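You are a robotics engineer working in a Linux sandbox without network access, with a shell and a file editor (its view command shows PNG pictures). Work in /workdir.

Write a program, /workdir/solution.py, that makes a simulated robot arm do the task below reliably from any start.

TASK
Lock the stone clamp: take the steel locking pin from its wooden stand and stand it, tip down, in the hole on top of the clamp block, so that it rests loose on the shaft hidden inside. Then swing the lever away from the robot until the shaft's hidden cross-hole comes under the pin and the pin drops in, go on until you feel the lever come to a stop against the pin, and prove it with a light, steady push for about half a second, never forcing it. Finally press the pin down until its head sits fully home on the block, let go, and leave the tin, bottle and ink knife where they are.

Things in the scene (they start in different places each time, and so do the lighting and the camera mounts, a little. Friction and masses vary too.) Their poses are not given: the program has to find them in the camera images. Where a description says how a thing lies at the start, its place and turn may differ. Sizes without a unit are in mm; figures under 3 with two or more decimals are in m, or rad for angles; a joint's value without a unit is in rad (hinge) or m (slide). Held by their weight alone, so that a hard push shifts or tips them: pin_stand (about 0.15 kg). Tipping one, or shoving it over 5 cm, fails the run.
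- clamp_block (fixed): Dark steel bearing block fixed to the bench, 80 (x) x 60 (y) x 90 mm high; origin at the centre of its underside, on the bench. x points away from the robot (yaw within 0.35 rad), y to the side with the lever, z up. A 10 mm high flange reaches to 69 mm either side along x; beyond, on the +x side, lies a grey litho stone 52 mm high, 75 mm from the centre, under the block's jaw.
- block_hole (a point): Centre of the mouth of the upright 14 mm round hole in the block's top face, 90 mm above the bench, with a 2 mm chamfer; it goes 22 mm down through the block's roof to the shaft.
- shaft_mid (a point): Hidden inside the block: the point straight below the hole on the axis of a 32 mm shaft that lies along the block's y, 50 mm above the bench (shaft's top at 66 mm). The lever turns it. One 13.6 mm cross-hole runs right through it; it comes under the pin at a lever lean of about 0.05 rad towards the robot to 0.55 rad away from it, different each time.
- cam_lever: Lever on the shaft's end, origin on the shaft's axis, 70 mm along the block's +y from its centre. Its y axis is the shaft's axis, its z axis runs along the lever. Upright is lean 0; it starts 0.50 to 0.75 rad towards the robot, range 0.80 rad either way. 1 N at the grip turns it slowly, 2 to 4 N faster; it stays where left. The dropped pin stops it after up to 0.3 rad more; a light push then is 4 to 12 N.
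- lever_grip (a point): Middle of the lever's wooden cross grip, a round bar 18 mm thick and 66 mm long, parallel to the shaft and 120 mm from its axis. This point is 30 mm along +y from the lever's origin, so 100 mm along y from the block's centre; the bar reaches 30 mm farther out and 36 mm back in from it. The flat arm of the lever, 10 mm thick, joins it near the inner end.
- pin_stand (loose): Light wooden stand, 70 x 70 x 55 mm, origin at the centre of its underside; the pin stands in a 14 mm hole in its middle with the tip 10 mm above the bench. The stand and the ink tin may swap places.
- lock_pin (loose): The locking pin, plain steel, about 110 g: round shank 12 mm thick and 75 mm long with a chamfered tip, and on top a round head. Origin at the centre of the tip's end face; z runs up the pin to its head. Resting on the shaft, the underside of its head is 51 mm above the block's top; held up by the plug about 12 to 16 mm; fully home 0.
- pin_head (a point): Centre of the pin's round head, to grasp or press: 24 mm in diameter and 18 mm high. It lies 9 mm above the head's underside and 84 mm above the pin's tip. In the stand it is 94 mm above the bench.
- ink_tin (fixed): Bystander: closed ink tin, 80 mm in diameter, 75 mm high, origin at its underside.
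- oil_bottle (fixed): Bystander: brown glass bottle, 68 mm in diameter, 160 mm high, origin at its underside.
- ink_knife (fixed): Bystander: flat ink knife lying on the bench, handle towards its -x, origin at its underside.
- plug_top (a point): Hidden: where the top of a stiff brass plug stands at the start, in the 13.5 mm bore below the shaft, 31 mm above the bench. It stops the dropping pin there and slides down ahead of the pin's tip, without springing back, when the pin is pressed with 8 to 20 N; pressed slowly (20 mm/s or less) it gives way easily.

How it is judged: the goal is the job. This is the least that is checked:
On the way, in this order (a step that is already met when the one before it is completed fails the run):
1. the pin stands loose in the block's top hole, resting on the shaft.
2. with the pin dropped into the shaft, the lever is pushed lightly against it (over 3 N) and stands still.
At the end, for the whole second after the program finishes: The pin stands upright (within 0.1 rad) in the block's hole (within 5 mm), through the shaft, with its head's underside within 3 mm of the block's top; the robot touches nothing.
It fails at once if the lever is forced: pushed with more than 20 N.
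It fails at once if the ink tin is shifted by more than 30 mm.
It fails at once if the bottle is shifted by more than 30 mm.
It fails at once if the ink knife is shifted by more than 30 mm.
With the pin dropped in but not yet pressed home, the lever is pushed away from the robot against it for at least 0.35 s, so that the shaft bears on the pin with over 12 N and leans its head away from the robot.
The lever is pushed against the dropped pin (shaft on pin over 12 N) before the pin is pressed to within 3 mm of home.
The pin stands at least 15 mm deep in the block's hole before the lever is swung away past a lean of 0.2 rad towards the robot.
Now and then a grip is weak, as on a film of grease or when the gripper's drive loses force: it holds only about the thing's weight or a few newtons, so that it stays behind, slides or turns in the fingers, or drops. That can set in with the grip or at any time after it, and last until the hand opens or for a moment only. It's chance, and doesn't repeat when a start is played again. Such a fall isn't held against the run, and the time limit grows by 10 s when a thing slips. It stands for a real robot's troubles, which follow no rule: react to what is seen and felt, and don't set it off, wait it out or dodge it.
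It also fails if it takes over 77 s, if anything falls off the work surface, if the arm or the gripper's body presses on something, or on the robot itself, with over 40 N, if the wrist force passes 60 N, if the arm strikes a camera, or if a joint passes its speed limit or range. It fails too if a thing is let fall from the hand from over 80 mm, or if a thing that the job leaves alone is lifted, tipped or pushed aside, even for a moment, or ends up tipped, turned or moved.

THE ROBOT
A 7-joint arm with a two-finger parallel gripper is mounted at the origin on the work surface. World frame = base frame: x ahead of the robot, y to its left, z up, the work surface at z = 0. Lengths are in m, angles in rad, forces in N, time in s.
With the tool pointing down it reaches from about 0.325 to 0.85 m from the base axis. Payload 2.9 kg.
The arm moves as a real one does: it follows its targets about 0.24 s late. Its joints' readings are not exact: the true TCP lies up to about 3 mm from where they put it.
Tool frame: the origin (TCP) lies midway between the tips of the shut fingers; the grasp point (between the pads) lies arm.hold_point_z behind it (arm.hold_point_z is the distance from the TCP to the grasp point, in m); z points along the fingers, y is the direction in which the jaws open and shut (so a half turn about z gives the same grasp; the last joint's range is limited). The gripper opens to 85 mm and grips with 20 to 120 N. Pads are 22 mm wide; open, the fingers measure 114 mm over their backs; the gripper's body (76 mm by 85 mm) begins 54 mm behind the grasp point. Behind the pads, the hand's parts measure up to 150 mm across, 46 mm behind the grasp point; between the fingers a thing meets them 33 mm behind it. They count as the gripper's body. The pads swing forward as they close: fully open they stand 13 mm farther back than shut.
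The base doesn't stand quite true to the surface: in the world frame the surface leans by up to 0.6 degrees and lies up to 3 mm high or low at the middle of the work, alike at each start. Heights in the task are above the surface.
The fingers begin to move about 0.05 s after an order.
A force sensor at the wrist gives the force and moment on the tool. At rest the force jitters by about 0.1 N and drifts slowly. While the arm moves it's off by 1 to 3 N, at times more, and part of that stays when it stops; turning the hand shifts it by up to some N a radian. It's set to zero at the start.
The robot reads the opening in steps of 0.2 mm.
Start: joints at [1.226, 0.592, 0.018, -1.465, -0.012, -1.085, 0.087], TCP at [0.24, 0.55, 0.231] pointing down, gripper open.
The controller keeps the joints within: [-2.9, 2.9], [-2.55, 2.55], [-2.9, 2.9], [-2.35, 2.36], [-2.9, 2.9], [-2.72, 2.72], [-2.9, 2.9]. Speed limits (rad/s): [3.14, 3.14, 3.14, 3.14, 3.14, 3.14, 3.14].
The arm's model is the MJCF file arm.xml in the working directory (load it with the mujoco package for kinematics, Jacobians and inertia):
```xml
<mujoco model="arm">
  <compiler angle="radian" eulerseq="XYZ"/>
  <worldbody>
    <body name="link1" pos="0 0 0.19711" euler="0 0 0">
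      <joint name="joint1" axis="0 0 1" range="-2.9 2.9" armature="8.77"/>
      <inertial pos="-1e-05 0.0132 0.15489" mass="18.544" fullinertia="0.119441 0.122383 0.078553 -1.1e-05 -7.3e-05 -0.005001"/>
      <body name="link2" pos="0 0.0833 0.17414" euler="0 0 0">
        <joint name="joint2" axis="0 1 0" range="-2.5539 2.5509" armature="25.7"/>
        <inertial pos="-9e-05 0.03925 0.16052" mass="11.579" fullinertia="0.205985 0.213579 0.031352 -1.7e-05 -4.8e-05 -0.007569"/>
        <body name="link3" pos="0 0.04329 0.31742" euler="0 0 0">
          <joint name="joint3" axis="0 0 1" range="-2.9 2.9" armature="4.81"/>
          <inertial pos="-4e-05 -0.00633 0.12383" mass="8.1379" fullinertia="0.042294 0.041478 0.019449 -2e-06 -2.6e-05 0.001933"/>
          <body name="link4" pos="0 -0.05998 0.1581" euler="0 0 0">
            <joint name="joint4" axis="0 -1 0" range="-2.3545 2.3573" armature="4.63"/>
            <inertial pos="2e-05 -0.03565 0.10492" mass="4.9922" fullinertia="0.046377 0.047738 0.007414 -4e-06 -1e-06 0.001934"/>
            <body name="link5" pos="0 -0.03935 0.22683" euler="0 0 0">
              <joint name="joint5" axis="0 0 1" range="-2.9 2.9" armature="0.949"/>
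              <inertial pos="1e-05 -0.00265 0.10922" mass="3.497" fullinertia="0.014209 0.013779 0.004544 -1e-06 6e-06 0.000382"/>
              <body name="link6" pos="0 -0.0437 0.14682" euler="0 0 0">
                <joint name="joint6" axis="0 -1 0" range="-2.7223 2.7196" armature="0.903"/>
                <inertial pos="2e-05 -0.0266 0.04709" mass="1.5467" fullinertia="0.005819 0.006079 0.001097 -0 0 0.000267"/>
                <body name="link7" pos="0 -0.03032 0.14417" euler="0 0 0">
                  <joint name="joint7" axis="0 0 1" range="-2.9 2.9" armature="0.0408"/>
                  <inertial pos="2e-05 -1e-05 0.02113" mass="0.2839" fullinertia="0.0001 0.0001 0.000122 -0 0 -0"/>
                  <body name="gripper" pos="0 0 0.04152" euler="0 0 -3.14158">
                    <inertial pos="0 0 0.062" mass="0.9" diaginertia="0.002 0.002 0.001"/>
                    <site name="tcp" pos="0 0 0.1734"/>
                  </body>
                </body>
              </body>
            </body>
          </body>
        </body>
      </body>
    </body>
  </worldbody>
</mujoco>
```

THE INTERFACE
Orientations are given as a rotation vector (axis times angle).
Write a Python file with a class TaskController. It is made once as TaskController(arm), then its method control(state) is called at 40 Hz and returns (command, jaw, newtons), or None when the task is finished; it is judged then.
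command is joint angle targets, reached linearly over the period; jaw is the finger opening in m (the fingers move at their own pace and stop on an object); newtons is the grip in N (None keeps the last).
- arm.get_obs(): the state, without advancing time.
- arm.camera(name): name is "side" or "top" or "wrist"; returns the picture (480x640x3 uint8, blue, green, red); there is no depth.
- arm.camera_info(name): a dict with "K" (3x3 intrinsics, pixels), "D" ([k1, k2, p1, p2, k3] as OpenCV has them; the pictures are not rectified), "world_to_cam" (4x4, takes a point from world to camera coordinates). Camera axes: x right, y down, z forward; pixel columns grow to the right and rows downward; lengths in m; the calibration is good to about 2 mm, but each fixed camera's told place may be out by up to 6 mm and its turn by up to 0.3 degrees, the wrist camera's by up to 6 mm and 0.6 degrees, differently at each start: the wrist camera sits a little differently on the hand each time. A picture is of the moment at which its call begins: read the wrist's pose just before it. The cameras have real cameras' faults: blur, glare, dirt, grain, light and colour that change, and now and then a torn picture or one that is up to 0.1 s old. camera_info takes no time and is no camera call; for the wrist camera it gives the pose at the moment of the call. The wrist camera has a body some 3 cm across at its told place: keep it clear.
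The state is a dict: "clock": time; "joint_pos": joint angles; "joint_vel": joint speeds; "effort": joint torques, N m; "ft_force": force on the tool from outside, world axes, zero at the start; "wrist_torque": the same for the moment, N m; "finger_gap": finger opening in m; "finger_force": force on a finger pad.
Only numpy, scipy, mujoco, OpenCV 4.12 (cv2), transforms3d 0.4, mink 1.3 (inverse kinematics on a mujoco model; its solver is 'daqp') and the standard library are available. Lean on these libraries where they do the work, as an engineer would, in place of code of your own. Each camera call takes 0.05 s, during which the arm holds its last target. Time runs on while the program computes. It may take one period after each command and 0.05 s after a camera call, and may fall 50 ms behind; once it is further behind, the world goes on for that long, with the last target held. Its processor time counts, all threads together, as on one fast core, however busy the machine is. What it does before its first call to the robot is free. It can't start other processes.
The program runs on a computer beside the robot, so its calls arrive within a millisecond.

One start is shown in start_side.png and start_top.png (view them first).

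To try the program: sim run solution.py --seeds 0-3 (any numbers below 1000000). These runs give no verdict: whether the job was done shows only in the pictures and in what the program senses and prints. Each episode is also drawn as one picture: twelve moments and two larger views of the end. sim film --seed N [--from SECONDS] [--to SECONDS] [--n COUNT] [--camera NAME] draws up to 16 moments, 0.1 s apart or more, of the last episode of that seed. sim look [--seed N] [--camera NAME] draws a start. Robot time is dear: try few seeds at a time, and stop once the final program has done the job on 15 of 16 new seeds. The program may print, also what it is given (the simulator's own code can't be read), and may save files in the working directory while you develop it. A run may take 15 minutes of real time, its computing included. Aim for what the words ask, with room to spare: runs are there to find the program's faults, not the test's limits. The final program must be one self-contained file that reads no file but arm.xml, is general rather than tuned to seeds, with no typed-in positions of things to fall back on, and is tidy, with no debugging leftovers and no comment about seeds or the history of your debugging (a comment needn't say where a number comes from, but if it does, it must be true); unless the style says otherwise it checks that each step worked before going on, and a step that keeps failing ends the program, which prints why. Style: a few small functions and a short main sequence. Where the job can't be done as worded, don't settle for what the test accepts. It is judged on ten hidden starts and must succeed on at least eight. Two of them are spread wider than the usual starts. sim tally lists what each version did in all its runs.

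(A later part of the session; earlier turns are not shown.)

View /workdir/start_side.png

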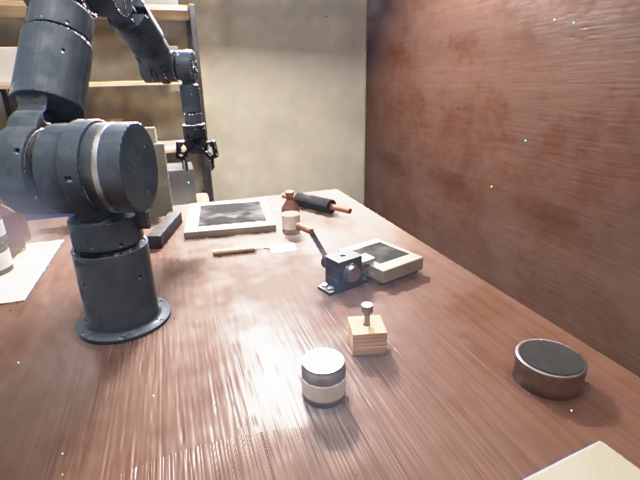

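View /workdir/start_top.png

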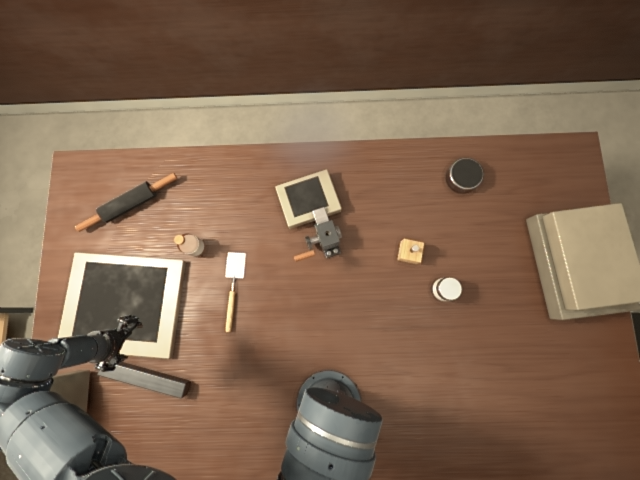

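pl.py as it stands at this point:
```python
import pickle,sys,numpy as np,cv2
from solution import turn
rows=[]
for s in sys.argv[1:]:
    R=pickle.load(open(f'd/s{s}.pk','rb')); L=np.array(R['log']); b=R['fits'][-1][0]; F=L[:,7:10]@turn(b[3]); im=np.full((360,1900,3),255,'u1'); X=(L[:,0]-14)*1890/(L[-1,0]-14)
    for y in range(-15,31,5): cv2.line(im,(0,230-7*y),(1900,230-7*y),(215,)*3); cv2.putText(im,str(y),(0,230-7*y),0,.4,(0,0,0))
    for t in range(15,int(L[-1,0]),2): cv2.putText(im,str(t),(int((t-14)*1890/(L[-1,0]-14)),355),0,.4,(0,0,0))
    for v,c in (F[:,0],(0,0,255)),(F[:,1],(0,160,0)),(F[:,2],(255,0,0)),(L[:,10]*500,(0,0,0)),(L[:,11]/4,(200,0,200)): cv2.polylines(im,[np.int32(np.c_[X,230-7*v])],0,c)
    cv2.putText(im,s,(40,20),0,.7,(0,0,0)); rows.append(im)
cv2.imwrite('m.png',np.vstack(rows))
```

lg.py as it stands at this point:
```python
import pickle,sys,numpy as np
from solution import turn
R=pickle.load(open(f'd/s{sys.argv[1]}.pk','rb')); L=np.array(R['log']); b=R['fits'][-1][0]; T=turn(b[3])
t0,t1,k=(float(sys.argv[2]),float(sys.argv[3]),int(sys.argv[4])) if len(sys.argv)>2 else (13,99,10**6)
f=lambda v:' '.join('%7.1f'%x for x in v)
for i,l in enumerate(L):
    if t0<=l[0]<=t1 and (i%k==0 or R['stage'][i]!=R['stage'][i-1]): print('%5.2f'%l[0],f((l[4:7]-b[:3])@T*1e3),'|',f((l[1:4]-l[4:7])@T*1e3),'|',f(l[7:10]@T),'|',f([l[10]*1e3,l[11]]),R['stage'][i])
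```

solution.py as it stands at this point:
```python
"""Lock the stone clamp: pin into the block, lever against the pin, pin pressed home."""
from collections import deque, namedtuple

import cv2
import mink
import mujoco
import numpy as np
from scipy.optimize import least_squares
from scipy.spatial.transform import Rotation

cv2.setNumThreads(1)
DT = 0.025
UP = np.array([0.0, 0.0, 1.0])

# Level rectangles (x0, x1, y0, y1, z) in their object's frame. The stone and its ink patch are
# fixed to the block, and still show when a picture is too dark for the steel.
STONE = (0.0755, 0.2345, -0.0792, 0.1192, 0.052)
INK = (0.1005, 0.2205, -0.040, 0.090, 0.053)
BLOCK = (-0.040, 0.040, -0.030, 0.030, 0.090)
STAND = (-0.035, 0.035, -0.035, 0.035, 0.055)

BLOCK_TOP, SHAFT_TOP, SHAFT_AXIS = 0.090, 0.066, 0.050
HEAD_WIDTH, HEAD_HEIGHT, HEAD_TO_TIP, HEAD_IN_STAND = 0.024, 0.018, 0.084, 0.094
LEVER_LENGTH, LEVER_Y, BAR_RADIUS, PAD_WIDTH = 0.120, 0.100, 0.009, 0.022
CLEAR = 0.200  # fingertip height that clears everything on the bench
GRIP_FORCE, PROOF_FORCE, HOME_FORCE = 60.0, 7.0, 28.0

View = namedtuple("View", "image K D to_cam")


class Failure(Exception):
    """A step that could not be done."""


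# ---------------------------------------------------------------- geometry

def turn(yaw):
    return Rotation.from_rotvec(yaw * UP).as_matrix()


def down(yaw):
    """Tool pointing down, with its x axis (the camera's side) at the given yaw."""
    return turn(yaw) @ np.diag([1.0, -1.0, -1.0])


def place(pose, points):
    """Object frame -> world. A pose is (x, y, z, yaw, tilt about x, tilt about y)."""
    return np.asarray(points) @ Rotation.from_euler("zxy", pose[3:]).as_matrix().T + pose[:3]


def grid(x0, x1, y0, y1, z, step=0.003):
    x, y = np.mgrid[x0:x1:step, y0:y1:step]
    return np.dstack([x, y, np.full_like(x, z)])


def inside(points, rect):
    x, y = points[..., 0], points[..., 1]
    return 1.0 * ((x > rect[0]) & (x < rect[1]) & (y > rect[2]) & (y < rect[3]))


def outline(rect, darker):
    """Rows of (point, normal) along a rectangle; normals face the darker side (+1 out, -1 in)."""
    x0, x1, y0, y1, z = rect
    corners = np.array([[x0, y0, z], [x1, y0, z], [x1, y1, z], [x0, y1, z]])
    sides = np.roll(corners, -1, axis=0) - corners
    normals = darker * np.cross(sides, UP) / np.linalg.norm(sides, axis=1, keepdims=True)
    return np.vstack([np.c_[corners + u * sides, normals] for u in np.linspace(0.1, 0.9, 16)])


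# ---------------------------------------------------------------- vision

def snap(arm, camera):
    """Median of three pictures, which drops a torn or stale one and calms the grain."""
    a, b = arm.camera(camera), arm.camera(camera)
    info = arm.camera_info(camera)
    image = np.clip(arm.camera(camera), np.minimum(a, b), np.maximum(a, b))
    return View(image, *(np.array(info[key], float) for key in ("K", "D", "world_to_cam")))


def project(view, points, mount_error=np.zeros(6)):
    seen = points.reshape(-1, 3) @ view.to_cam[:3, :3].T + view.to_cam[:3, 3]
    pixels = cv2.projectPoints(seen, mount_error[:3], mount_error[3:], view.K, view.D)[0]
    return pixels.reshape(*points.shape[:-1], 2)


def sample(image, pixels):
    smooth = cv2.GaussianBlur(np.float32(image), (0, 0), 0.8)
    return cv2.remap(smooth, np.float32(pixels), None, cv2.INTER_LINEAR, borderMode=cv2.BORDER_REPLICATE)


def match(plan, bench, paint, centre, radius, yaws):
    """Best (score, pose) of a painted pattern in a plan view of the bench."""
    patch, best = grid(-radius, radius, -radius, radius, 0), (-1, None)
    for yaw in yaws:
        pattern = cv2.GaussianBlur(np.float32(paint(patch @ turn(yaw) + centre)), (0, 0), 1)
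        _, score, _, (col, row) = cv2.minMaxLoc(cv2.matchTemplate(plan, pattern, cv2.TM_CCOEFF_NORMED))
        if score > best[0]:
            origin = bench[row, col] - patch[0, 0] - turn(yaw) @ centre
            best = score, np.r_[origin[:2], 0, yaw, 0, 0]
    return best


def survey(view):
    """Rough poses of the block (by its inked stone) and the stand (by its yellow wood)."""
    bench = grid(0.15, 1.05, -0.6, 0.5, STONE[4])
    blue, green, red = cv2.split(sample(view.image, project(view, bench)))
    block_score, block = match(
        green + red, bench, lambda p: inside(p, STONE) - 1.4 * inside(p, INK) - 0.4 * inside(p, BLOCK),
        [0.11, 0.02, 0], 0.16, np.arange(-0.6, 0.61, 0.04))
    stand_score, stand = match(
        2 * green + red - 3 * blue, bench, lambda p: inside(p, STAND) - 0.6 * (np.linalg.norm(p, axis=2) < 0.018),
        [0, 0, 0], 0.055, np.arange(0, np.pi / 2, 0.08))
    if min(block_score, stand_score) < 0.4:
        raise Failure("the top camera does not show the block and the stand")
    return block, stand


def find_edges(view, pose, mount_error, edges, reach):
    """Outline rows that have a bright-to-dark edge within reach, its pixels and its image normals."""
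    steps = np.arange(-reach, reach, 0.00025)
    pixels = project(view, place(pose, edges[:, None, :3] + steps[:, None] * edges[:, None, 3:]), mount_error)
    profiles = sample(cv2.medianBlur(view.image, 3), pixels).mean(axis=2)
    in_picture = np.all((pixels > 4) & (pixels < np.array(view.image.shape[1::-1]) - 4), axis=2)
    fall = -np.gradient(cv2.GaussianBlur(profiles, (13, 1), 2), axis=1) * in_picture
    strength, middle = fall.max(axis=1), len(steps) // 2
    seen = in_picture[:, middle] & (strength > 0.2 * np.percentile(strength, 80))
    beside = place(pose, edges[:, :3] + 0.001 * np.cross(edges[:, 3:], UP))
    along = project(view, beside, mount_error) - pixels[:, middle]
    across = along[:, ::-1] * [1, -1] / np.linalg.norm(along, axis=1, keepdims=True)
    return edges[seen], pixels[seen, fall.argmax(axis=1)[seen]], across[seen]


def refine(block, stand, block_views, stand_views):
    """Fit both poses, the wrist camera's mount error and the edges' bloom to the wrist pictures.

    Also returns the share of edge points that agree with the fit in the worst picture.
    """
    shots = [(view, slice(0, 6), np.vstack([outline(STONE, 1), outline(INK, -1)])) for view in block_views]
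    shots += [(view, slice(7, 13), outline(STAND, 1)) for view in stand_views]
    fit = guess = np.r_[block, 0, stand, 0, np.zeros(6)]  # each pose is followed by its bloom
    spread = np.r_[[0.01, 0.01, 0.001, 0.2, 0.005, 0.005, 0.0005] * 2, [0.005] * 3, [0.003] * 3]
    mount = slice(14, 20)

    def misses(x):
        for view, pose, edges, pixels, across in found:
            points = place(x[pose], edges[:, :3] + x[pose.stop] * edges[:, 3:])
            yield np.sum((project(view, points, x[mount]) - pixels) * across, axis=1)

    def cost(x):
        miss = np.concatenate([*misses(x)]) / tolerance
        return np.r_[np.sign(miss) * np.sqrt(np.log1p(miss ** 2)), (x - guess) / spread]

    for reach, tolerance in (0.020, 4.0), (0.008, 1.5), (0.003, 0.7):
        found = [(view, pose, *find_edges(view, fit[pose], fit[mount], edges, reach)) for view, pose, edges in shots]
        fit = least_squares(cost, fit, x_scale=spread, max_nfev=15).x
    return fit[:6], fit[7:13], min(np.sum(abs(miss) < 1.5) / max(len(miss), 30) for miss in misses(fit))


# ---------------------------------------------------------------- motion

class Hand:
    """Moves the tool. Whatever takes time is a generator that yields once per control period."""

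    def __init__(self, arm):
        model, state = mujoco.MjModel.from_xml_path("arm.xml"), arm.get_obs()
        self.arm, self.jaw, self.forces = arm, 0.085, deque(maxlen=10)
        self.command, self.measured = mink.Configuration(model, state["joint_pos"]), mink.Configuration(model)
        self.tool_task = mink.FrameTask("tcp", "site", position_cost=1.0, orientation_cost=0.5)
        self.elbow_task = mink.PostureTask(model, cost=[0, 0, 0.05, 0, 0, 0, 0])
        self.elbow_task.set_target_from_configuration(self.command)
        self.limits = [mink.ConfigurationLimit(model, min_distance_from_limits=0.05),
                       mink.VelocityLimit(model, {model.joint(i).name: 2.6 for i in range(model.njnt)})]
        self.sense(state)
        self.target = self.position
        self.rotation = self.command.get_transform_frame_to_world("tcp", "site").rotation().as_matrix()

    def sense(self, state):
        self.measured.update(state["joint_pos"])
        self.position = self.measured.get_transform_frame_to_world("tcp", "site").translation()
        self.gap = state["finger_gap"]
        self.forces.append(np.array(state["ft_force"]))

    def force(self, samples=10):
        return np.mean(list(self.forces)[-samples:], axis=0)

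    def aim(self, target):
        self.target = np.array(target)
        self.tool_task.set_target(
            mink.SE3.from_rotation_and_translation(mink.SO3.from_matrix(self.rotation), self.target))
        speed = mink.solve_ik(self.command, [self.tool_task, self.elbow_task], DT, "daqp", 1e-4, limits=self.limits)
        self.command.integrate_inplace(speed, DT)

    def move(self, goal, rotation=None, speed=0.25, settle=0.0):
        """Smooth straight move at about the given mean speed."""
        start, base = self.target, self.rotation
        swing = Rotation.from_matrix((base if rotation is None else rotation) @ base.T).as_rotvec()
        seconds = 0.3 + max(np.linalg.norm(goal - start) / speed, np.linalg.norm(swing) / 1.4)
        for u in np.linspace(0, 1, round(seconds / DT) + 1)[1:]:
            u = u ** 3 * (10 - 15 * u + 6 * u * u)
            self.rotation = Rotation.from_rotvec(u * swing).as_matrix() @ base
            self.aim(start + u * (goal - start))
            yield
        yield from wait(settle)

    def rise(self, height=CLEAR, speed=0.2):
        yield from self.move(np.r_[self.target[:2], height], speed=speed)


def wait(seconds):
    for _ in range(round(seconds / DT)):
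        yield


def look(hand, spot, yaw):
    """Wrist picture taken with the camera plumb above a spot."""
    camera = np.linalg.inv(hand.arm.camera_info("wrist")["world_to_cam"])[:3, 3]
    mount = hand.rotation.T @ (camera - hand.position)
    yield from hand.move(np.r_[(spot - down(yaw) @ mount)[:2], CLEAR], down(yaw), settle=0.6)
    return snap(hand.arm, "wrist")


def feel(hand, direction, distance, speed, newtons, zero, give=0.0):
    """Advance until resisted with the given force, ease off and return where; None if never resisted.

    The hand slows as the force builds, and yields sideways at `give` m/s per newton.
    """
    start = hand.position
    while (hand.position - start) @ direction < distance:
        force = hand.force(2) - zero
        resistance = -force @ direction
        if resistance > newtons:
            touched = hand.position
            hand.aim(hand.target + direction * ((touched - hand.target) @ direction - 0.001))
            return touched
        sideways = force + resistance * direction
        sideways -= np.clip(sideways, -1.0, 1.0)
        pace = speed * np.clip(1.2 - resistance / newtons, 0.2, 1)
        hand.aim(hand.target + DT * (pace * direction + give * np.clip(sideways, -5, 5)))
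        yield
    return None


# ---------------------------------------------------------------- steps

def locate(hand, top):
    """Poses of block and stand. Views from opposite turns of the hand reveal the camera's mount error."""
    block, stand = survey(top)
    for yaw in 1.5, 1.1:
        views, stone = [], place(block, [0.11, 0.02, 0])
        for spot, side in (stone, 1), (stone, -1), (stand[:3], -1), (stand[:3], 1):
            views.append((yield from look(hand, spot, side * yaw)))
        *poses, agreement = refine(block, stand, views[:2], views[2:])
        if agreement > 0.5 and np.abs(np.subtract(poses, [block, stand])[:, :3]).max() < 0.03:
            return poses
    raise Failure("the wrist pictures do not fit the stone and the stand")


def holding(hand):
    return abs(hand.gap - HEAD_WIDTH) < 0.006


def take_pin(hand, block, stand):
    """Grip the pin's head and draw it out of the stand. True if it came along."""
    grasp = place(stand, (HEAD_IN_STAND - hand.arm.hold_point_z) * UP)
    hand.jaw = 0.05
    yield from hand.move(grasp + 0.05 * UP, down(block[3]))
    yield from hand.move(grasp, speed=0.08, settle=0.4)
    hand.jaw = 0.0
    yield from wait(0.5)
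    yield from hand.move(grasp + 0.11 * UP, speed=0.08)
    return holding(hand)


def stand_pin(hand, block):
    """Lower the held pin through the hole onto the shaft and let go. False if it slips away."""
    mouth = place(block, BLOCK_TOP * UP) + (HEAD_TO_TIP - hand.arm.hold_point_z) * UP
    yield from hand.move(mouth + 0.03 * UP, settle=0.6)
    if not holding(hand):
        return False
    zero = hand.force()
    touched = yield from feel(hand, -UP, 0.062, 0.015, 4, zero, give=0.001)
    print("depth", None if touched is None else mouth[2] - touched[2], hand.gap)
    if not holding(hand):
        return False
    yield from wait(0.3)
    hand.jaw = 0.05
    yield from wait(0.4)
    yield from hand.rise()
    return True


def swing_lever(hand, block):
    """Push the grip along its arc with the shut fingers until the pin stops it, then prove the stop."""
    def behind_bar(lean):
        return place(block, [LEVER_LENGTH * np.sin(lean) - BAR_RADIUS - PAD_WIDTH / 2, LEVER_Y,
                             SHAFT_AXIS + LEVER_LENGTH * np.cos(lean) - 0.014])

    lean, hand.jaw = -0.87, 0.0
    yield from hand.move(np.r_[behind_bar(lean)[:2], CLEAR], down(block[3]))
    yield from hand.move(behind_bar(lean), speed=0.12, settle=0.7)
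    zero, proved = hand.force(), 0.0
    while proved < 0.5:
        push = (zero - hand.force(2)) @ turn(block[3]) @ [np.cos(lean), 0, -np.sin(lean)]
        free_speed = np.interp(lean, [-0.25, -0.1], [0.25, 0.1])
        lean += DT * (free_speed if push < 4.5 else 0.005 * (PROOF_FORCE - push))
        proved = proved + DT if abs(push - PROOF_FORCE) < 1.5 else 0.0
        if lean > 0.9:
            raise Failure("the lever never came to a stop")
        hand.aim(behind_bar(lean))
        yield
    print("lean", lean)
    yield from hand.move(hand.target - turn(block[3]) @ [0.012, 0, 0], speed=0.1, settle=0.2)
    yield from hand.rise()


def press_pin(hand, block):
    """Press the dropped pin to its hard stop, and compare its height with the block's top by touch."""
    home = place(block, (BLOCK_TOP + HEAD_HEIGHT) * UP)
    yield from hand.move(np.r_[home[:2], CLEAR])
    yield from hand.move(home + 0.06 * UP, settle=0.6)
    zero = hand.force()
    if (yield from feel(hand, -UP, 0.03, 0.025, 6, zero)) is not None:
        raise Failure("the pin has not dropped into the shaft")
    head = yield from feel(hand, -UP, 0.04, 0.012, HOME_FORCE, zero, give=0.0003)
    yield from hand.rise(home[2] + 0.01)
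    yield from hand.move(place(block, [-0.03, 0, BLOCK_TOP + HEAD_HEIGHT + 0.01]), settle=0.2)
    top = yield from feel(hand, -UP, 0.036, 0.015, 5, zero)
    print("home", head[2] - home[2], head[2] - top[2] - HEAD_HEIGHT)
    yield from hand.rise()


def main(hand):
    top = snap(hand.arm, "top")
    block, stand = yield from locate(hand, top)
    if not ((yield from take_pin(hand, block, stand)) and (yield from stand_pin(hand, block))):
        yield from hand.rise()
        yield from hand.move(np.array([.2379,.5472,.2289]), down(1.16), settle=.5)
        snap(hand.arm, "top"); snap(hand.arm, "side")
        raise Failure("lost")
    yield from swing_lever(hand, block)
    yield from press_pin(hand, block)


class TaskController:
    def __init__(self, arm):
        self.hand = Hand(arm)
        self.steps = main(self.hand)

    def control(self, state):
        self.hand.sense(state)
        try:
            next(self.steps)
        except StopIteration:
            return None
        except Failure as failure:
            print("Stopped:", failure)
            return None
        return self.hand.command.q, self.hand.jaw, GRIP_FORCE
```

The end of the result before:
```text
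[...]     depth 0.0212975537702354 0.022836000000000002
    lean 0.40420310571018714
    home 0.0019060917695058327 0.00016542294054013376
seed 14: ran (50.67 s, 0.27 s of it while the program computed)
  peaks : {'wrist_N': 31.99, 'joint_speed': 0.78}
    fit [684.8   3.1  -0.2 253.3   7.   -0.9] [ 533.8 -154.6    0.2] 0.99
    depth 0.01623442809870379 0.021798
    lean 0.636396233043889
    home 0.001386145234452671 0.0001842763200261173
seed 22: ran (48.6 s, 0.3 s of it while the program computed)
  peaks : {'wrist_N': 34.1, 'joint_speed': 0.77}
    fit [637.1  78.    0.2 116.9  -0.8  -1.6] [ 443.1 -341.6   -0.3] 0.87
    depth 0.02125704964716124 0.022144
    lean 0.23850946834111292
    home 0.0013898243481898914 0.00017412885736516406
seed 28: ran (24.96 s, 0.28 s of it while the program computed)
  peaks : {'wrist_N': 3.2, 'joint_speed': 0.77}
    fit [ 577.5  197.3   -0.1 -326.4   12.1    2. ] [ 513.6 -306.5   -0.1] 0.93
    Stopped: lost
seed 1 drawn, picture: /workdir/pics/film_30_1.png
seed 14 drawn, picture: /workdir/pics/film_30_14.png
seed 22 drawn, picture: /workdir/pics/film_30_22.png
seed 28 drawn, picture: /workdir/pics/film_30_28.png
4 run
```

```bash
cd /workdir; python pl.py 1 14 22 28; python lg.py 28 15.5 21.5 6; sim film --seed 28 --from 16 --to 22 --n 12 --camera wrist; cp $(ls -t pics/* | head -1) m2.png
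```

View /workdir/m.png

View /workdir/m2.png

```text
15.58   101.7  -498.4   116.4 |    -0.7     0.7   -22.3 |    -2.3    -0.4     2.1 |    50.0     0.0 take_pin/move
15.73   101.3  -497.7   103.2 |    -0.2    -0.1   -21.6 |    -1.5    -0.2     0.2 |    50.0     0.0 take_pin/move
15.88   100.7  -497.4    89.5 |     0.3    -0.4   -13.7 |    -0.4    -0.6    -0.9 |    50.0     0.0 take_pin/move
16.01   100.6  -497.3    81.4 |     0.5    -0.4    -6.0 |    -1.0    -0.8    -1.4 |    50.0     0.0 take_pin/move/wait
16.03   100.6  -497.3    80.2 |     0.5    -0.4    -4.9 |    -1.1    -1.1    -0.3 |    50.0     0.0 take_pin/move/wait
16.18   101.0  -497.4    76.9 |     0.0    -0.4    -1.6 |    -1.3    -0.6    -0.2 |    50.0     0.0 take_pin/move/wait
16.33   101.5  -497.4    76.3 |    -0.4    -0.3    -1.0 |    -1.1    -0.7     0.3 |    50.0     0.0 take_pin/move/wait
16.41   101.5  -497.4    76.1 |    -0.4    -0.3    -0.8 |    -1.2    -0.7     0.2 |    50.0     0.0 take_pin/wait
16.48   101.4  -497.4    75.9 |    -0.4    -0.3    -0.5 |    -1.1    -0.5    -0.0 |    47.6     0.0 take_pin/wait
16.63   101.3  -497.4    75.5 |    -0.2    -0.3    -0.2 |    -1.3    -1.1     0.2 |    25.4     0.0 take_pin/wait
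16.78   101.4  -497.5    75.7 |    -0.4    -0.2    -0.3 |    -1.0    -0.8     3.0 |    22.1    58.5 take_pin/wait
16.91   101.4  -497.5    75.6 |    -0.3    -0.2    -0.3 |    -0.7    -0.9     0.3 |    22.7    31.8 take_pin/move
16.93   101.3  -497.5    75.5 |    -0.2    -0.3    -0.2 |    -1.2    -0.9     1.3 |    23.4    13.3 take_pin/move
17.08   101.3  -497.4    75.4 |    -0.2    -0.3     1.4 |    -1.2    -1.0     0.1 |    23.7     4.2 take_pin/move
17.23   101.2  -497.4    75.4 |    -0.2    -0.3     7.0 |    -1.2    -1.0     0.0 |    23.7     4.2 take_pin/move
17.38   101.2  -497.4    75.4 |    -0.2    -0.3    17.6 |    -1.2    -1.1    -0.0 |    23.7     4.2 take_pin/move
17.53    97.0  -497.1    79.1 |     4.0    -0.6    28.9 |    -1.0    -3.0    -1.5 |    23.7     4.2 take_pin/move
17.68    96.6  -497.1    94.3 |     4.5    -0.6    31.4 |    -0.6    -0.4    -0.8 |    23.7     1.9 take_pin/move
17.83   100.4  -498.0   113.8 |     0.6     0.3    30.2 |    -1.0    -1.1    -0.6 |     8.5     0.0 take_pin/move
17.98   101.0  -498.4   131.9 |     0.1     0.7    28.7 |    -0.8    -1.8     0.6 |     0.0     0.0 take_pin/move
18.13   101.3  -498.5   149.2 |    -0.2     0.8    24.3 |    -1.4    -0.8     1.4 |     0.0     0.0 take_pin/move
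18.28   101.4  -498.0   164.0 |    -0.3     0.3    17.5 |    -1.6    -0.8     0.8 |     0.0     0.0 take_pin/move
18.43   101.3  -497.8   174.9 |    -0.3     0.1    10.0 |    -1.2    -0.8    -0.4 |     0.0     0.0 take_pin/move
18.58   101.2  -497.7   181.2 |    -0.1    -0.0     4.1 |    -1.6    -0.4     0.3 |     0.0     0.0 rise/move
18.73   100.9  -497.6   183.7 |     0.1    -0.1     8.0 |    -0.9    -0.9     0.1 |     0.0     0.0 rise/move
18.88   100.4  -497.5   187.0 |     0.7    -0.2    12.8 |    -1.4    -1.4    -1.0 |     0.0     0.0 rise/move
18.96   100.5  -497.8   190.8 |     0.5     0.0     9.3 |    -1.3    -1.6    -0.8 |     0.0     0.0 move
19.03   100.9  -498.5   195.1 |     0.0     0.9     5.0 |    -0.9    -1.2    -0.4 |     0.0     0.0 move
19.18   101.2  -498.4   199.3 |    -1.4     2.4     0.9 |    -1.4    -0.5     0.4 |     0.0     0.0 move
19.33   100.8  -498.1   200.0 |    -4.7     7.0     0.4 |    -1.2    -1.3    -0.4 |     0.0     0.0 move
19.48   101.6  -495.1   202.6 |   -12.6    13.5    -1.9 |     0.4    -1.5     0.1 |     0.0     0.0 move
19.63    91.3  -487.6   201.6 |   -13.4    21.1    -0.3 |    -1.7    -2.0    -1.4 |     0.0     0.0 move
19.78    83.9  -475.8   201.5 |   -21.7    30.4     0.7 |    -1.8    -0.1     0.1 |     0.0     0.0 move
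19.93    71.5  -458.7   202.4 |   -29.5    40.5     0.9 |    -0.0    -1.2    -2.3 |     0.0     0.0 move
20.08    55.0  -435.9   203.7 |   -37.6    50.8     0.9 |    -0.9    -1.5     0.5 |     0.0     0.0 move
20.23    34.1  -407.1   205.3 |   -45.4    60.5     0.8 |    -1.6    -2.3     0.4 |     0.0     0.0 move
20.38     9.0  -371.8   207.1 |   -52.4    68.5     0.8 |    -3.1    -0.7     2.6 |     0.0     0.0 move
20.53   -19.9  -331.8   209.2 |   -58.5    75.5     0.6 |     3.1    -0.6    -0.5 |     0.0     0.0 move
20.68   -52.0  -287.2   211.4 |   -63.3    80.9     0.4 |     0.1    -0.6    -0.5 |     0.0     0.0 move
20.83   -86.8  -239.4   213.6 |   -66.8    84.5     0.3 |    -0.8     0.9    -1.0 |     0.0     0.0 move
20.98  -123.3  -189.4   215.8 |   -68.8    86.3     0.1 |    -0.7    -0.5     1.9 |     0.0     0.0 move
21.13  -160.3  -138.0   218.0 |   -69.7    86.0     0.0 |    -1.3    -2.5     1.6 |     0.0     0.0 move
21.28  -199.9   -89.4   218.7 |   -66.6    86.5     1.3 |    -0.8    -1.2    -2.6 |     0.0     0.0 move
21.43  -235.5   -37.7   224.1 |   -65.0    80.7    -2.3 |    -0.7    -1.3    -1.6 |     0.0     0.0 move
picture: /workdir/pics/part_0_28.png
```

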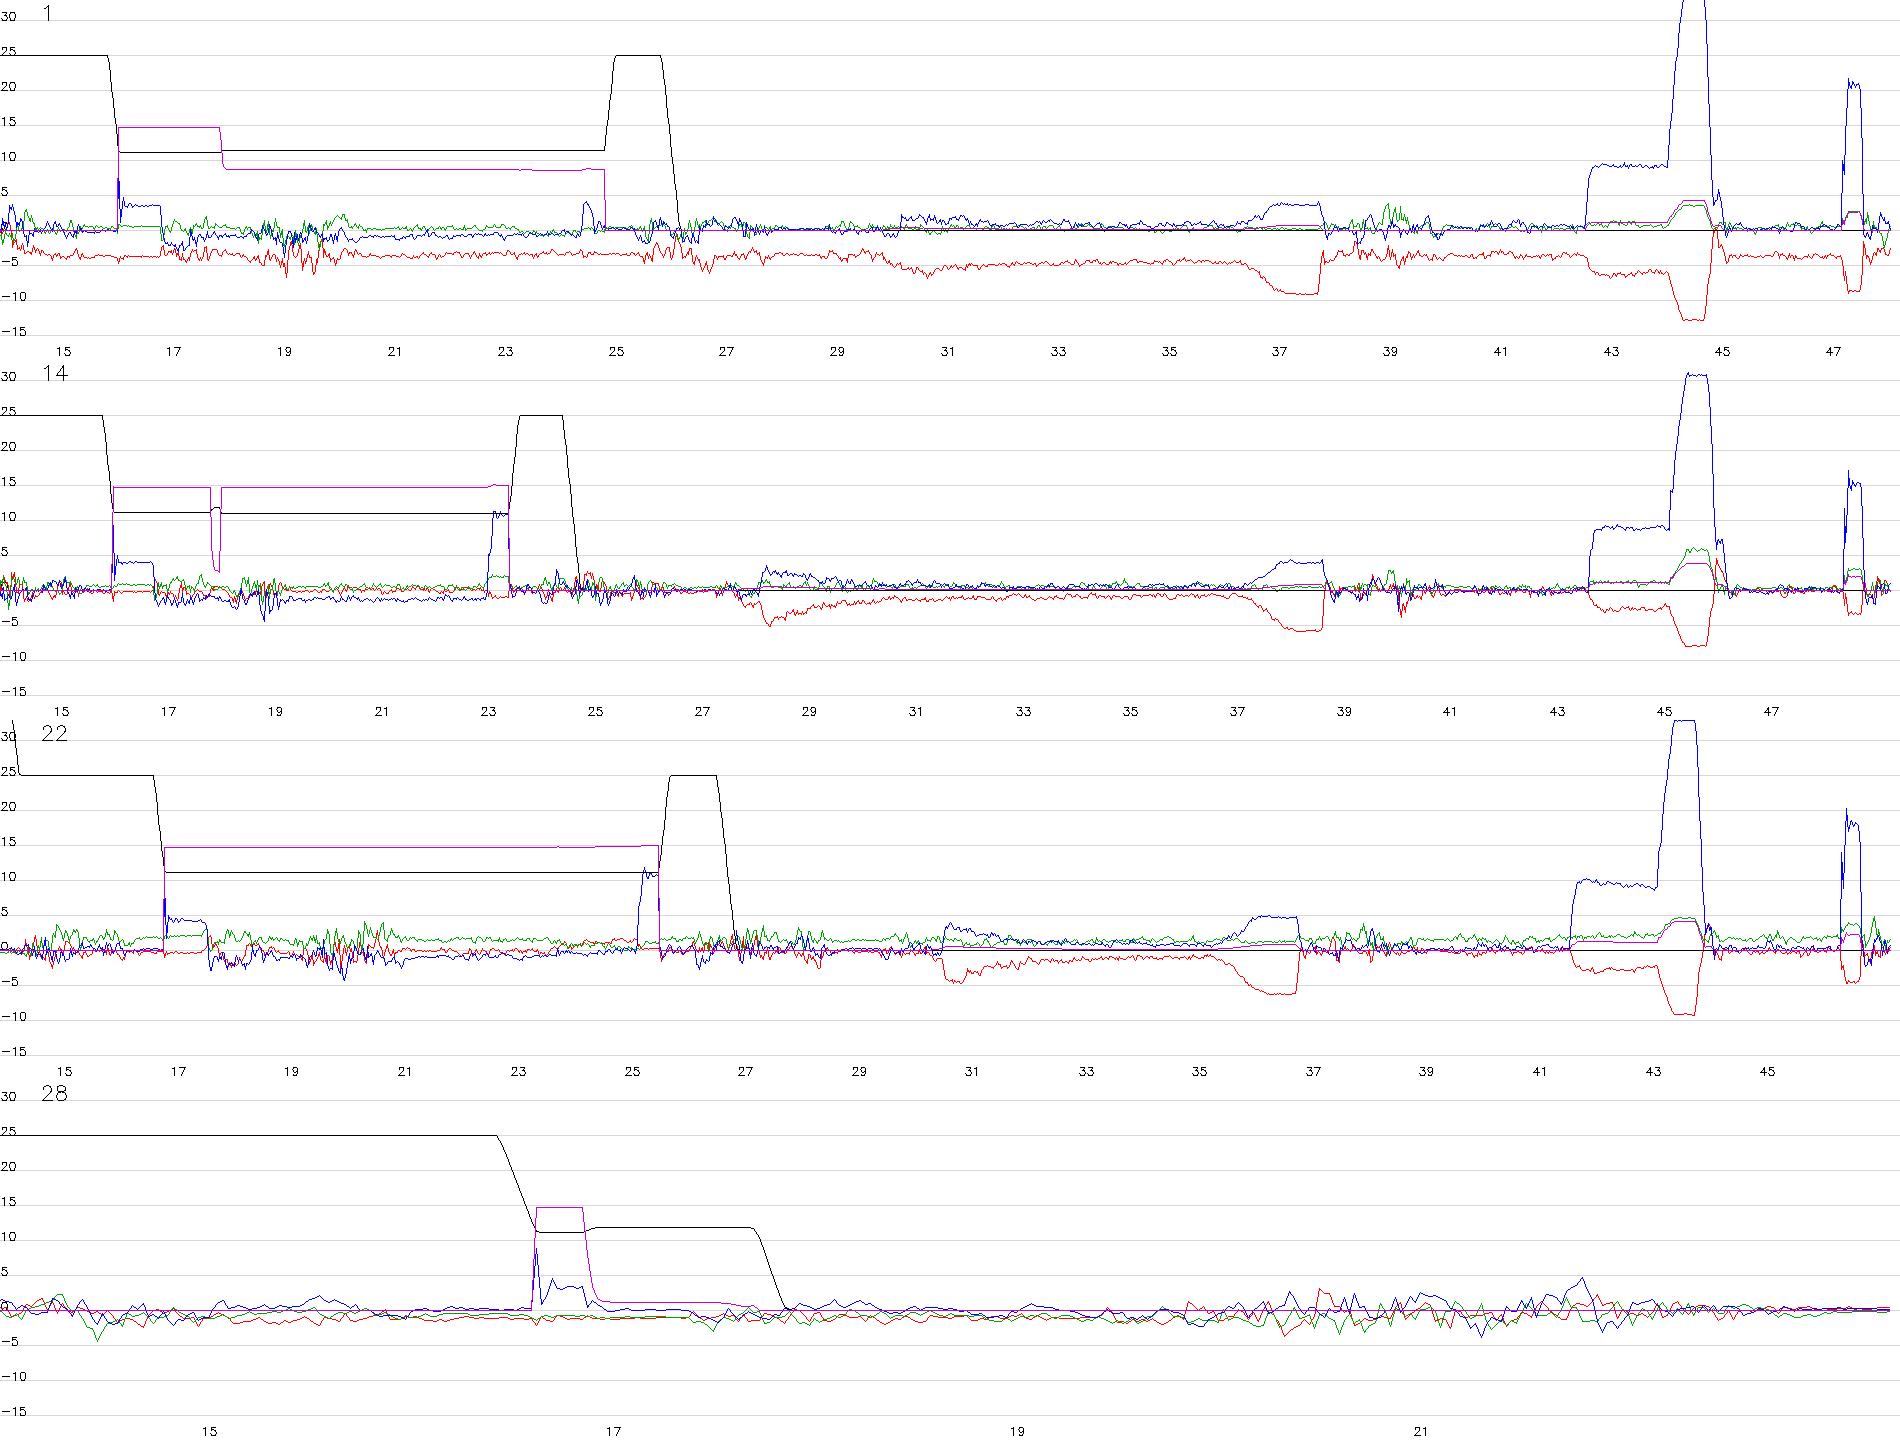

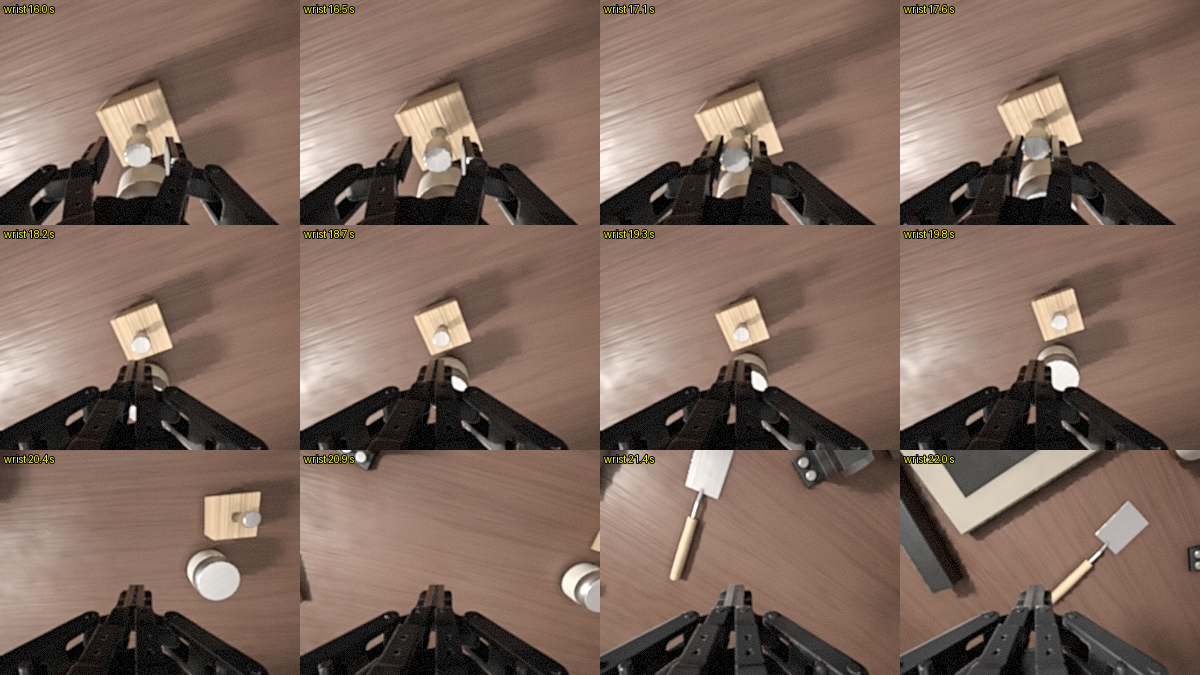

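```bash
cd /workdir; python - <<'E'
s=open('solution.py').read()
s=s.replace('''GRIP_FORCE, PROOF_FORCE, HOME_FORCE = 60.0, 7.0, 28.0
''','''REACH = 0.800  # farthest the tool is sent from the base axis to take a picture
LYING_SLOPE = 0.077  # a fallen pin rests on its head's rim and its tip
GRIP_FORCE, FULL_GRIP, PROOF_FORCE, HOME_FORCE = 50.0, 120.0, 7.0, 28.0
''')
s=s.replace('''

# ---------------------------------------------------------------- motion''','''

def find_fallen(before, after, stand):
    """Pose of a pin newly lying on the bench (origin at its head, x towards its tip), or None."""
    bench = grid(0.2, 0.9, -0.6, 0.4, 0.01, step=0.002)
    change = sample(np.log((after.image + 20.0) / (before.image + 20.0)), project(after, bench))
    change = np.linalg.norm(change - cv2.blur(change, (81, 81)), axis=2)
    change = np.clip(change, 0, 8 * np.median(change))
    eye = np.linalg.inv(after.to_cam)[:3, 3]
    emptied = eye + (place(stand, HEAD_IN_STAND * UP) - eye) * eye[2] / (eye[2] - HEAD_IN_STAND)
    change[np.linalg.norm(bench - emptied, axis=2) < 0.03] = np.median(change)
    score, pin = match(
        change, bench, lambda p: inside(p, (-0.009, 0.009, -0.012, 0.012)) + inside(p, (0.009, 0.084, -0.006, 0.006)),
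        [0.037, 0, 0], 0.06, np.arange(-np.pi, np.pi, 0.1))
    print("fallen", score, pin)
    return pin if score > 0.5 else None


# ---------------------------------------------------------------- motion''')
s=s.replace("patch, best = grid(-radius, radius, -radius, radius, 0), (-1, None)","patch, best = grid(-radius, radius, -radius, radius, 0, step=bench[1, 0, 0] - bench[0, 0, 0]), (-1, None)")
s=s.replace("self.arm, self.jaw, self.forces = arm, 0.085, deque(maxlen=10)","self.arm, self.forces = arm, deque(maxlen=10)\n        self.jaw, self.grip, self.gripped = 0.085, GRIP_FORCE, False")
s=s.replace('''        self.gap = state["finger_gap"]
        self.forces.append(np.array(state["ft_force"]))
''','''        self.forces.append(np.array(state["ft_force"]))
        self.holding = abs(state["finger_gap"] - HEAD_WIDTH) < 0.006
        if self.gripped and state["finger_force"] < 0.8 * GRIP_FORCE:
            self.grip = FULL_GRIP
''')
s=s.replace('''    def rise(self, height=CLEAR, speed=0.2):
        yield from self.move(np.r_[self.target[:2], height], speed=speed)
''','''    def rise(self, height=CLEAR, speed=0.2, settle=0.0):
        yield from self.move(np.r_[self.target[:2], height], speed=speed, settle=settle)

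    def unstick(self):
        """Lift a few millimetres gently: the joints stick on reversing, and a fast start swerves."""
        height = self.position[2]
        for _ in range(60):
            if self.position[2] > height + 0.004:
                break
            self.aim(np.r_[self.target[:2], min(self.target[2] + 0.002, height + 0.008)])
            yield

    def close(self):
        self.jaw = 0.0
        yield from wait(0.4)
        self.gripped = self.holding
        return self.gripped

    def open(self):
        self.jaw, self.grip, self.gripped = 0.05, GRIP_FORCE, False
        yield from wait(0.3)
''')
s=s.replace('''    yield from hand.move(np.r_[(spot - down(yaw) @ mount)[:2], CLEAR], down(yaw), settle=0.6)
''','''    goal = (spot - down(yaw) @ mount)[:2]
    goal *= min(1, REACH / np.linalg.norm(goal))
    yield from hand.move(np.r_[goal, CLEAR], down(yaw), settle=0.6)
''')
s=s.replace("def locate(hand, top):","def locate(hand, block, stand):").replace("    block, stand = survey(top)\n    for yaw","    for yaw").replace('"""Poses of block and stand. Views','"""Refine the rough poses. Views')
s=s.replace('''def place(pose''','''def bearing(point):
    return np.arctan2(point[1], point[0])


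def place(pose''')
a=s.index("def holding"); b=s.index("def swing_lever")
s=s[:a]+'''def draw_pin(hand, stand):
    """Lift the pin out of its stand. Returns its tip's offset from the TCP; None if it isn't there."""
    grasp = place(stand, (HEAD_IN_STAND - hand.arm.hold_point_z) * UP)
    yield from hand.open()
    yield from hand.move(grasp + 0.05 * UP, down(bearing(stand) + np.pi / 2))
    yield from hand.move(grasp, speed=0.08, settle=0.4)
    found = yield from hand.close()
    yield from hand.unstick()
    yield from hand.rise(grasp[2] + 0.11, speed=0.12)
    return (hand.arm.hold_point_z - HEAD_TO_TIP) * UP if found else None


def pick_up_fallen(hand, pin, block):
    """Grip a lying pin by its head and tip the hand to bring it upright. Returns as draw_pin does."""
    grasp, outward = np.r_[pin[:2], 0.003], down(bearing(pin))
    yield from hand.open()
    yield from hand.move(np.r_[pin[:2], CLEAR], outward, speed=0.35)
    yield from hand.move(grasp + 0.12 * UP, down(pin[3] + np.pi))
    yield from hand.move(grasp + 0.03 * UP, speed=0.12, settle=0.5)
    blocked = yield from feel(hand, -UP, 0.024, 0.02, 8, hand.force())
    if blocked is not None:
        raise Failure("something is in the way of the fallen pin")
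    yield from hand.move(grasp, settle=0.1)
    found = yield from hand.close()
    head = hand.rotation.T @ UP * (HEAD_WIDTH / 2 - hand.position[2])
    yield from hand.rise()
    yield from hand.move(hand.target, outward)
    if not found:
        return None
    upright = Rotation.from_rotvec([np.pi / 2 - LYING_SLOPE, 0, 0]).as_matrix() @ down(np.pi / 2)
    beside = np.r_[block[0], block[1] - 0.08, CLEAR + 0.02]
    yield from hand.move(beside, down(np.pi / 2))
    yield from hand.move(beside, upright, spin=0.8)
    return upright @ head - HEAD_TO_TIP * UP


def lower_pin(hand, block, tip):
    """Lower the pin through the block's hole, pecking about if it misses. True if it rests on the shaft."""
    mouth = place(block, BLOCK_TOP * UP) - tip
    yield from hand.move(mouth + 0.03 * UP)
    if not hand.holding:
        return False
    yield from wait(0.6)
    zero, jaws = hand.force(), hand.rotation[:, 1]
    for along, across in (5, 0), (-5, 0), (0, 5), (0, -5), (10, 0), (-10, 0), (0, 0):
        touched = yield from feel(hand, -UP, hand.position[2] - mouth[2] + 0.034, 0.015, 4, zero, give=0.001)
        if not hand.holding:  # if it fell into the hole, the shut fingers have met its head
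            return touched is not None and abs(touched[2] - (SHAFT_TOP + HEAD_TO_TIP + 0.014)) < 0.012
        if hand.position[2] < mouth[2] - 0.012:
            return True
        yield from hand.unstick()
        step = (mouth + 0.001 * (along * np.cross(jaws, UP) + across * jaws) - hand.target) * [1, 1, 0]
        start, length = hand.target, np.linalg.norm(step)
        if (yield from feel(hand, step / length, length - 0.001, 0.01, 3, zero)) is not None:
            yield from hand.move(touched)  # that was the hole's wall: the pin has slid down in the fingers
            return True
        hand.aim(start + step)
    raise Failure("the pin does not find the hole")


def stand_pin(hand, block, stand, search):
    """Stand the pin loose on the shaft, fetching it again whenever it slips from the fingers."""
    fallen = None
    for _ in range(5):
        tip = yield from (draw_pin(hand, stand) if fallen is None else pick_up_fallen(hand, fallen, block))
        if fallen is None and tip is not None and not hand.holding:
            continue  # it stayed behind in the stand
        placed = tip is not None and (yield from lower_pin(hand, block, tip))
        yield from wait(0.2)
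        yield from hand.open()
        yield from hand.rise(CLEAR + 0.01)
        if hand.rotation[2, 2] > -0.9:
            yield from hand.move(hand.target, down(np.pi / 2), spin=0.8)
        if placed:
            return
        fallen = yield from search()
    raise Failure("the pin keeps slipping away or cannot be found")


'''+s[b:]
s=s.replace("speed=0.25, settle=0.0):\n        \"\"\"Smooth straight move at about the given mean speed.","speed=0.25, spin=1.4, settle=0.0):\n        \"\"\"Smooth straight move within the given mean speed and rate of turn.").replace("np.linalg.norm(swing) / 1.4","np.linalg.norm(swing) / spin")
a=s.index("def press_pin"); b=s.index("class TaskController")
s=s[:a]+'''def press_pin(hand, block):
    """Press the dropped pin to its hard stop, and compare its height with the block's top by touch."""
    home = place(block, (BLOCK_TOP + HEAD_HEIGHT) * UP)
    for newtons in HOME_FORCE, HOME_FORCE + 5:
        yield from hand.move(np.r_[home[:2], CLEAR])
        yield from hand.move(home + 0.06 * UP, settle=0.6)
        zero = hand.force()
        if (yield from feel(hand, -UP, 0.032, 0.025, 6, zero)) is not None:
            raise Failure("the pin has not dropped into the shaft")
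        head = yield from feel(hand, -UP, 0.038, 0.012, newtons, zero, give=0.0003)
        yield from hand.rise(home[2] + 0.01, settle=0.3)
        yield from hand.move(place(block, [-0.03, 0, BLOCK_TOP + HEAD_HEIGHT + 0.005]))
        top = yield from feel(hand, -UP, 0.036, 0.012, 5, zero)
        yield from hand.rise(settle=0.3)
        print("home", head[2] - home[2], head[2] - top[2] - HEAD_HEIGHT)
        if head is not None and top is not None and abs(head[2] - top[2] - HEAD_HEIGHT) < 0.0015:
            return
    raise Failure("the pin does not go fully home")


def main(hand):
    start, top = (hand.target, hand.rotation), snap(hand.arm, "top")
    rough = survey(top)
    block, stand = yield from locate(hand, *rough)

    def search():
        """Look for a fallen pin from the start pose, where the arm's shadows are as they were."""
        yield from hand.move(*start, speed=0.35, settle=0.3)
        pin = find_fallen(top, snap(hand.arm, "top"), rough[1])
        if pin is not None:
            pin[:2] += np.subtract([block, stand], rough).mean(axis=0)[:2]  # the top camera's error
        return pin

    yield from stand_pin(hand, block, stand, search)
    yield from swing_lever(hand, block)
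    yield from press_pin(hand, block)
    print("The clamp is locked.")


'''+s[b:]
s=s.replace("self.hand.jaw, GRIP_FORCE","self.hand.jaw, self.hand.grip")
open('solution.py','w').write(s)
h=open('hook.py').read().replace("h.gap","st['finger_gap']"); open('hook.py','w').write(h)
E
cat > kin.py <<'E'
# kinematic dry run of the fallen-pin moves
from solution import *
import solution
np.set_printoptions(precision=2,suppress=True,linewidth=200)
q0=np.array([1.2256,0.592,0.02,-1.4713,-0.0105,-1.0849,0.0872])
st=lambda q,g=.023:dict(joint_pos=q,ft_force=np.zeros(3),finger_gap=g,finger_force=50)
class A:
    hold_point_z=.0187
    def get_obs(s): return st(q0)
rng=np.random.default_rng(0)
for k in range(24):
    h=Hand(A()); pin=np.r_[rng.uniform(.36,.68),rng.uniform(-.35,0),0,rng.uniform(-3.14,3.14),0,0]; b=np.r_[rng.uniform(.44,.7),rng.uniform(-.08,.2),0,0,0,0]
    if k<4: pin[3]=bearing(pin)+(.02,-.02)[k%2]
    def g():
        t=yield from pick_up_fallen(h,pin,b)
        yield from h.move(place(b,.066*UP)-t); yield from h.rise(.21); yield from h.move(h.target,down(np.pi/2),spin=.8)
    Q=[];E=[]
    for _ in g():
        h.sense(st(h.command.q)); Q.append(h.command.q); e=h.tool_task.compute_error(h.command); E.append([np.linalg.norm(e[:3])*1e3,np.linalg.norm(e[3:])])
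    Q=np.array(Q); print(pin[[0,1,3]],b[:2],len(Q)/40,np.max(E,0),abs(Q).max(0),(abs(np.diff(Q,axis=0)).max(0)*40),Q[-1,[2,4]])
E
python kin.py
```

```text
Traceback (most recent call last):
  File "/workdir/kin.py", line 19, in <module>
    h.sense(st(h.command.q)); Q.append(h.command.q); e=h.tool_task.compute_error(h.command); E.append([np.linalg.norm(e[:3])*1e3,np.linalg.norm(e[3:])])
                                                       ~~~~~~~~~~~~~~~~~~~~~~~~~^^^^^^^^^^^
mink.exceptions.TargetNotSet: No target set for FrameTask
```

```bash
cd /workdir; sed -i 's/h=Hand(A());/h=Hand(A()); h.aim(h.target);/' kin.py; python kin.py
```

```text
[ 0.56 -0.26 -0.41] [0.44 0.15] 20.425 [4.84 0.01] [1.23 1.17 0.57 1.99 1.14 1.74 2.85] [1.38 0.82 2.2  0.91 1.65 0.92 2.32] [ 0.02 -0.01]
[ 0.65 -0.14 -0.23] [0.58 0.18] 20.1 [2.68 0.01] [1.23 1.24 0.36 1.83 1.28 1.78 2.85] [1.18 0.66 1.59 0.72 1.35 0.82 2.32] [ 0.02 -0.01]
[ 0.62 -0.35 -0.49] [0.45 0.12] 21.025 [8.79 0.02] [1.23 1.27 0.69 1.97 1.11 1.77 2.85] [1.37 0.82 2.46 1.   2.09 0.92 2.32] [ 0.02 -0.01]
[ 0.42 -0.05 -0.13] [0.52 0.04] 19.5 [4.84 0.02] [1.23 1.24 0.28 2.2  1.08 1.93 2.85] [1.34 0.74 1.32 0.86 1.12 0.95 2.32] [ 0.02 -0.01]
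[ 0.37 -0.31  1.07] [0.61 0.09] 18.125 [0.26 0.  ] [1.23 1.29 0.02 2.27 1.21 1.91 2.45] [1.8  0.66 0.   0.91 1.19 0.85 2.03] [ 0.02 -0.01]
[ 0.48 -0.    3.02] [0.62 0.1 ] 15.3 [0.26 0.  ] [1.23 1.3  0.02 1.97 1.23 1.9  2.43] [1.21 0.65 0.   0.72 1.2  0.83 2.05] [ 0.02 -0.01]
[ 0.58 -0.21 -2.29] [0.63 0.07] 17.525 [0.24 0.  ] [1.23 1.33 0.02 1.95 1.21 1.95 2.38] [1.33 0.66 0.   0.68 1.15 0.85 1.96] [ 0.02 -0.01]
[ 0.46 -0.18  2.45] [0.68 0.02] 16.175 [0.21 0.  ] [1.23 1.45 0.02 2.1  1.27 2.06 2.18] [1.46 0.68 0.   0.8  1.1  0.84 1.87] [ 0.02 -0.02]
[ 0.54 -0.24  0.59] [0.53 0.03] 18.95 [0.25 0.  ] [1.23 1.25 0.02 2.01 1.08 1.95 2.59] [1.39 0.73 0.   0.7  1.1  0.95 2.2 ] [ 0.02 -0.01]
[ 0.64 -0.27  0.77] [0.46 0.15] 19.025 [0.36 0.  ] [1.23 1.18 0.02 1.91 1.16 1.74 2.82] [1.29 0.79 0.   0.88 1.39 0.91 2.17] [ 0.02 -0.01]
[ 0.61 -0.27  2.36] [0.46 0.01] 16.6 [0.26 0.  ] [1.23 1.21 0.02 1.94 0.99 1.93 2.74] [1.32 0.8  0.   0.8  1.08 0.99 1.84] [ 0.02 -0.01]
[ 0.41 -0.19  1.86] [ 0.5  -0.07] 16.875 [0.21 0.  ] [1.23 1.28 0.02 2.18 0.98 2.09 2.57] [1.56 0.77 0.   0.88 0.95 1.06 2.03] [ 0.02 -0.01]
[ 0.49 -0.28 -2.57] [0.59 0.  ] 17.6 [0.22 0.  ] [1.23 1.33 0.02 2.1  1.14 2.03 2.42] [1.51 0.7  0.   0.77 1.06 0.94 1.9 ] [ 0.02 -0.01]
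[ 0.58 -0.28  2.78] [ 0.53 -0.05] 16.45 [0.21 0.  ] [1.23 1.3  0.02 1.99 1.04 2.09 2.51] [1.38 0.75 0.   0.76 0.98 1.03 1.93] [ 0.02 -0.01]
[ 0.56 -0.03 -0.37] [0.69 0.06] 19.1 [0.22 0.  ] [1.23 1.42 0.02 1.86 1.27 2.   2.72] [1.18 0.65 0.   0.62 1.15 0.79 2.29] [ 0.02 -0.02]
[ 0.5  -0.13  3.11] [0.69 0.05] 15.925 [0.22 0.  ] [1.23 1.43 0.02 2.02 1.27 2.01 2.19] [1.36 0.65 0.   0.74 1.13 0.8  1.93] [ 0.02 -0.02]
[ 0.6  -0.18  0.18] [0.64 0.04] 19.525 [0.22 0.  ] [1.23 1.37 0.02 1.91 1.21 2.01 2.77] [1.26 0.67 0.   0.66 1.11 0.86 2.28] [ 0.02 -0.01]
[ 0.6  -0.1   2.71] [0.47 0.12] 15.925 [0.33 0.  ] [1.23 1.18 0.02 1.87 1.13 1.78 2.78] [1.21 0.78 0.   0.58 1.31 0.91 1.77] [ 0.02 -0.01]
[ 0.66 -0.01 -3.05] [0.66 0.19] 15.575 [0.28 0.  ] [1.23 1.32 0.02 1.74 1.34 1.8  2.35] [1.1  0.59 0.   0.63 1.32 0.72 1.84] [ 0.02 -0.02]
[ 0.67 -0.3   2.97] [0.67 0.15] 16.725 [0.26 0.  ] [1.23 1.35 0.02 1.9  1.31 1.86 2.32] [1.28 0.6  0.   0.96 1.26 0.73 1.53] [ 0.02 -0.02]
[ 0.51 -0.27  1.9 ] [ 0.68 -0.01] 17.1 [0.2 0. ] [1.23 1.47 0.02 2.06 1.28 2.1  2.15] [1.47 0.7  0.   0.74 1.08 0.88 1.81] [ 0.02 -0.02]
[ 0.53 -0.2   2.71] [0.45 0.12] 16.075 [0.34 0.  ] [1.23 1.18 0.02 2.01 1.11 1.77 2.83] [1.37 0.81 0.   0.7  1.33 0.92 1.74] [ 0.02 -0.01]
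[ 0.56 -0.34  1.38] [0.44 0.13] 18.15 [0.35 0.  ] [1.23 1.17 0.02 2.04 1.12 1.76 2.85] [1.44 0.82 0.   0.82 1.35 0.92 1.94] [ 0.02 -0.01]
[ 0.52 -0.02 -2.73] [ 0.66 -0.06] 15.7 [0.19 0.  ] [1.23 1.52 0.02 1.92 1.3  2.19 2.15] [1.21 0.76 0.   0.83 1.01 0.99 2.33] [ 0.02 -0.01]
```

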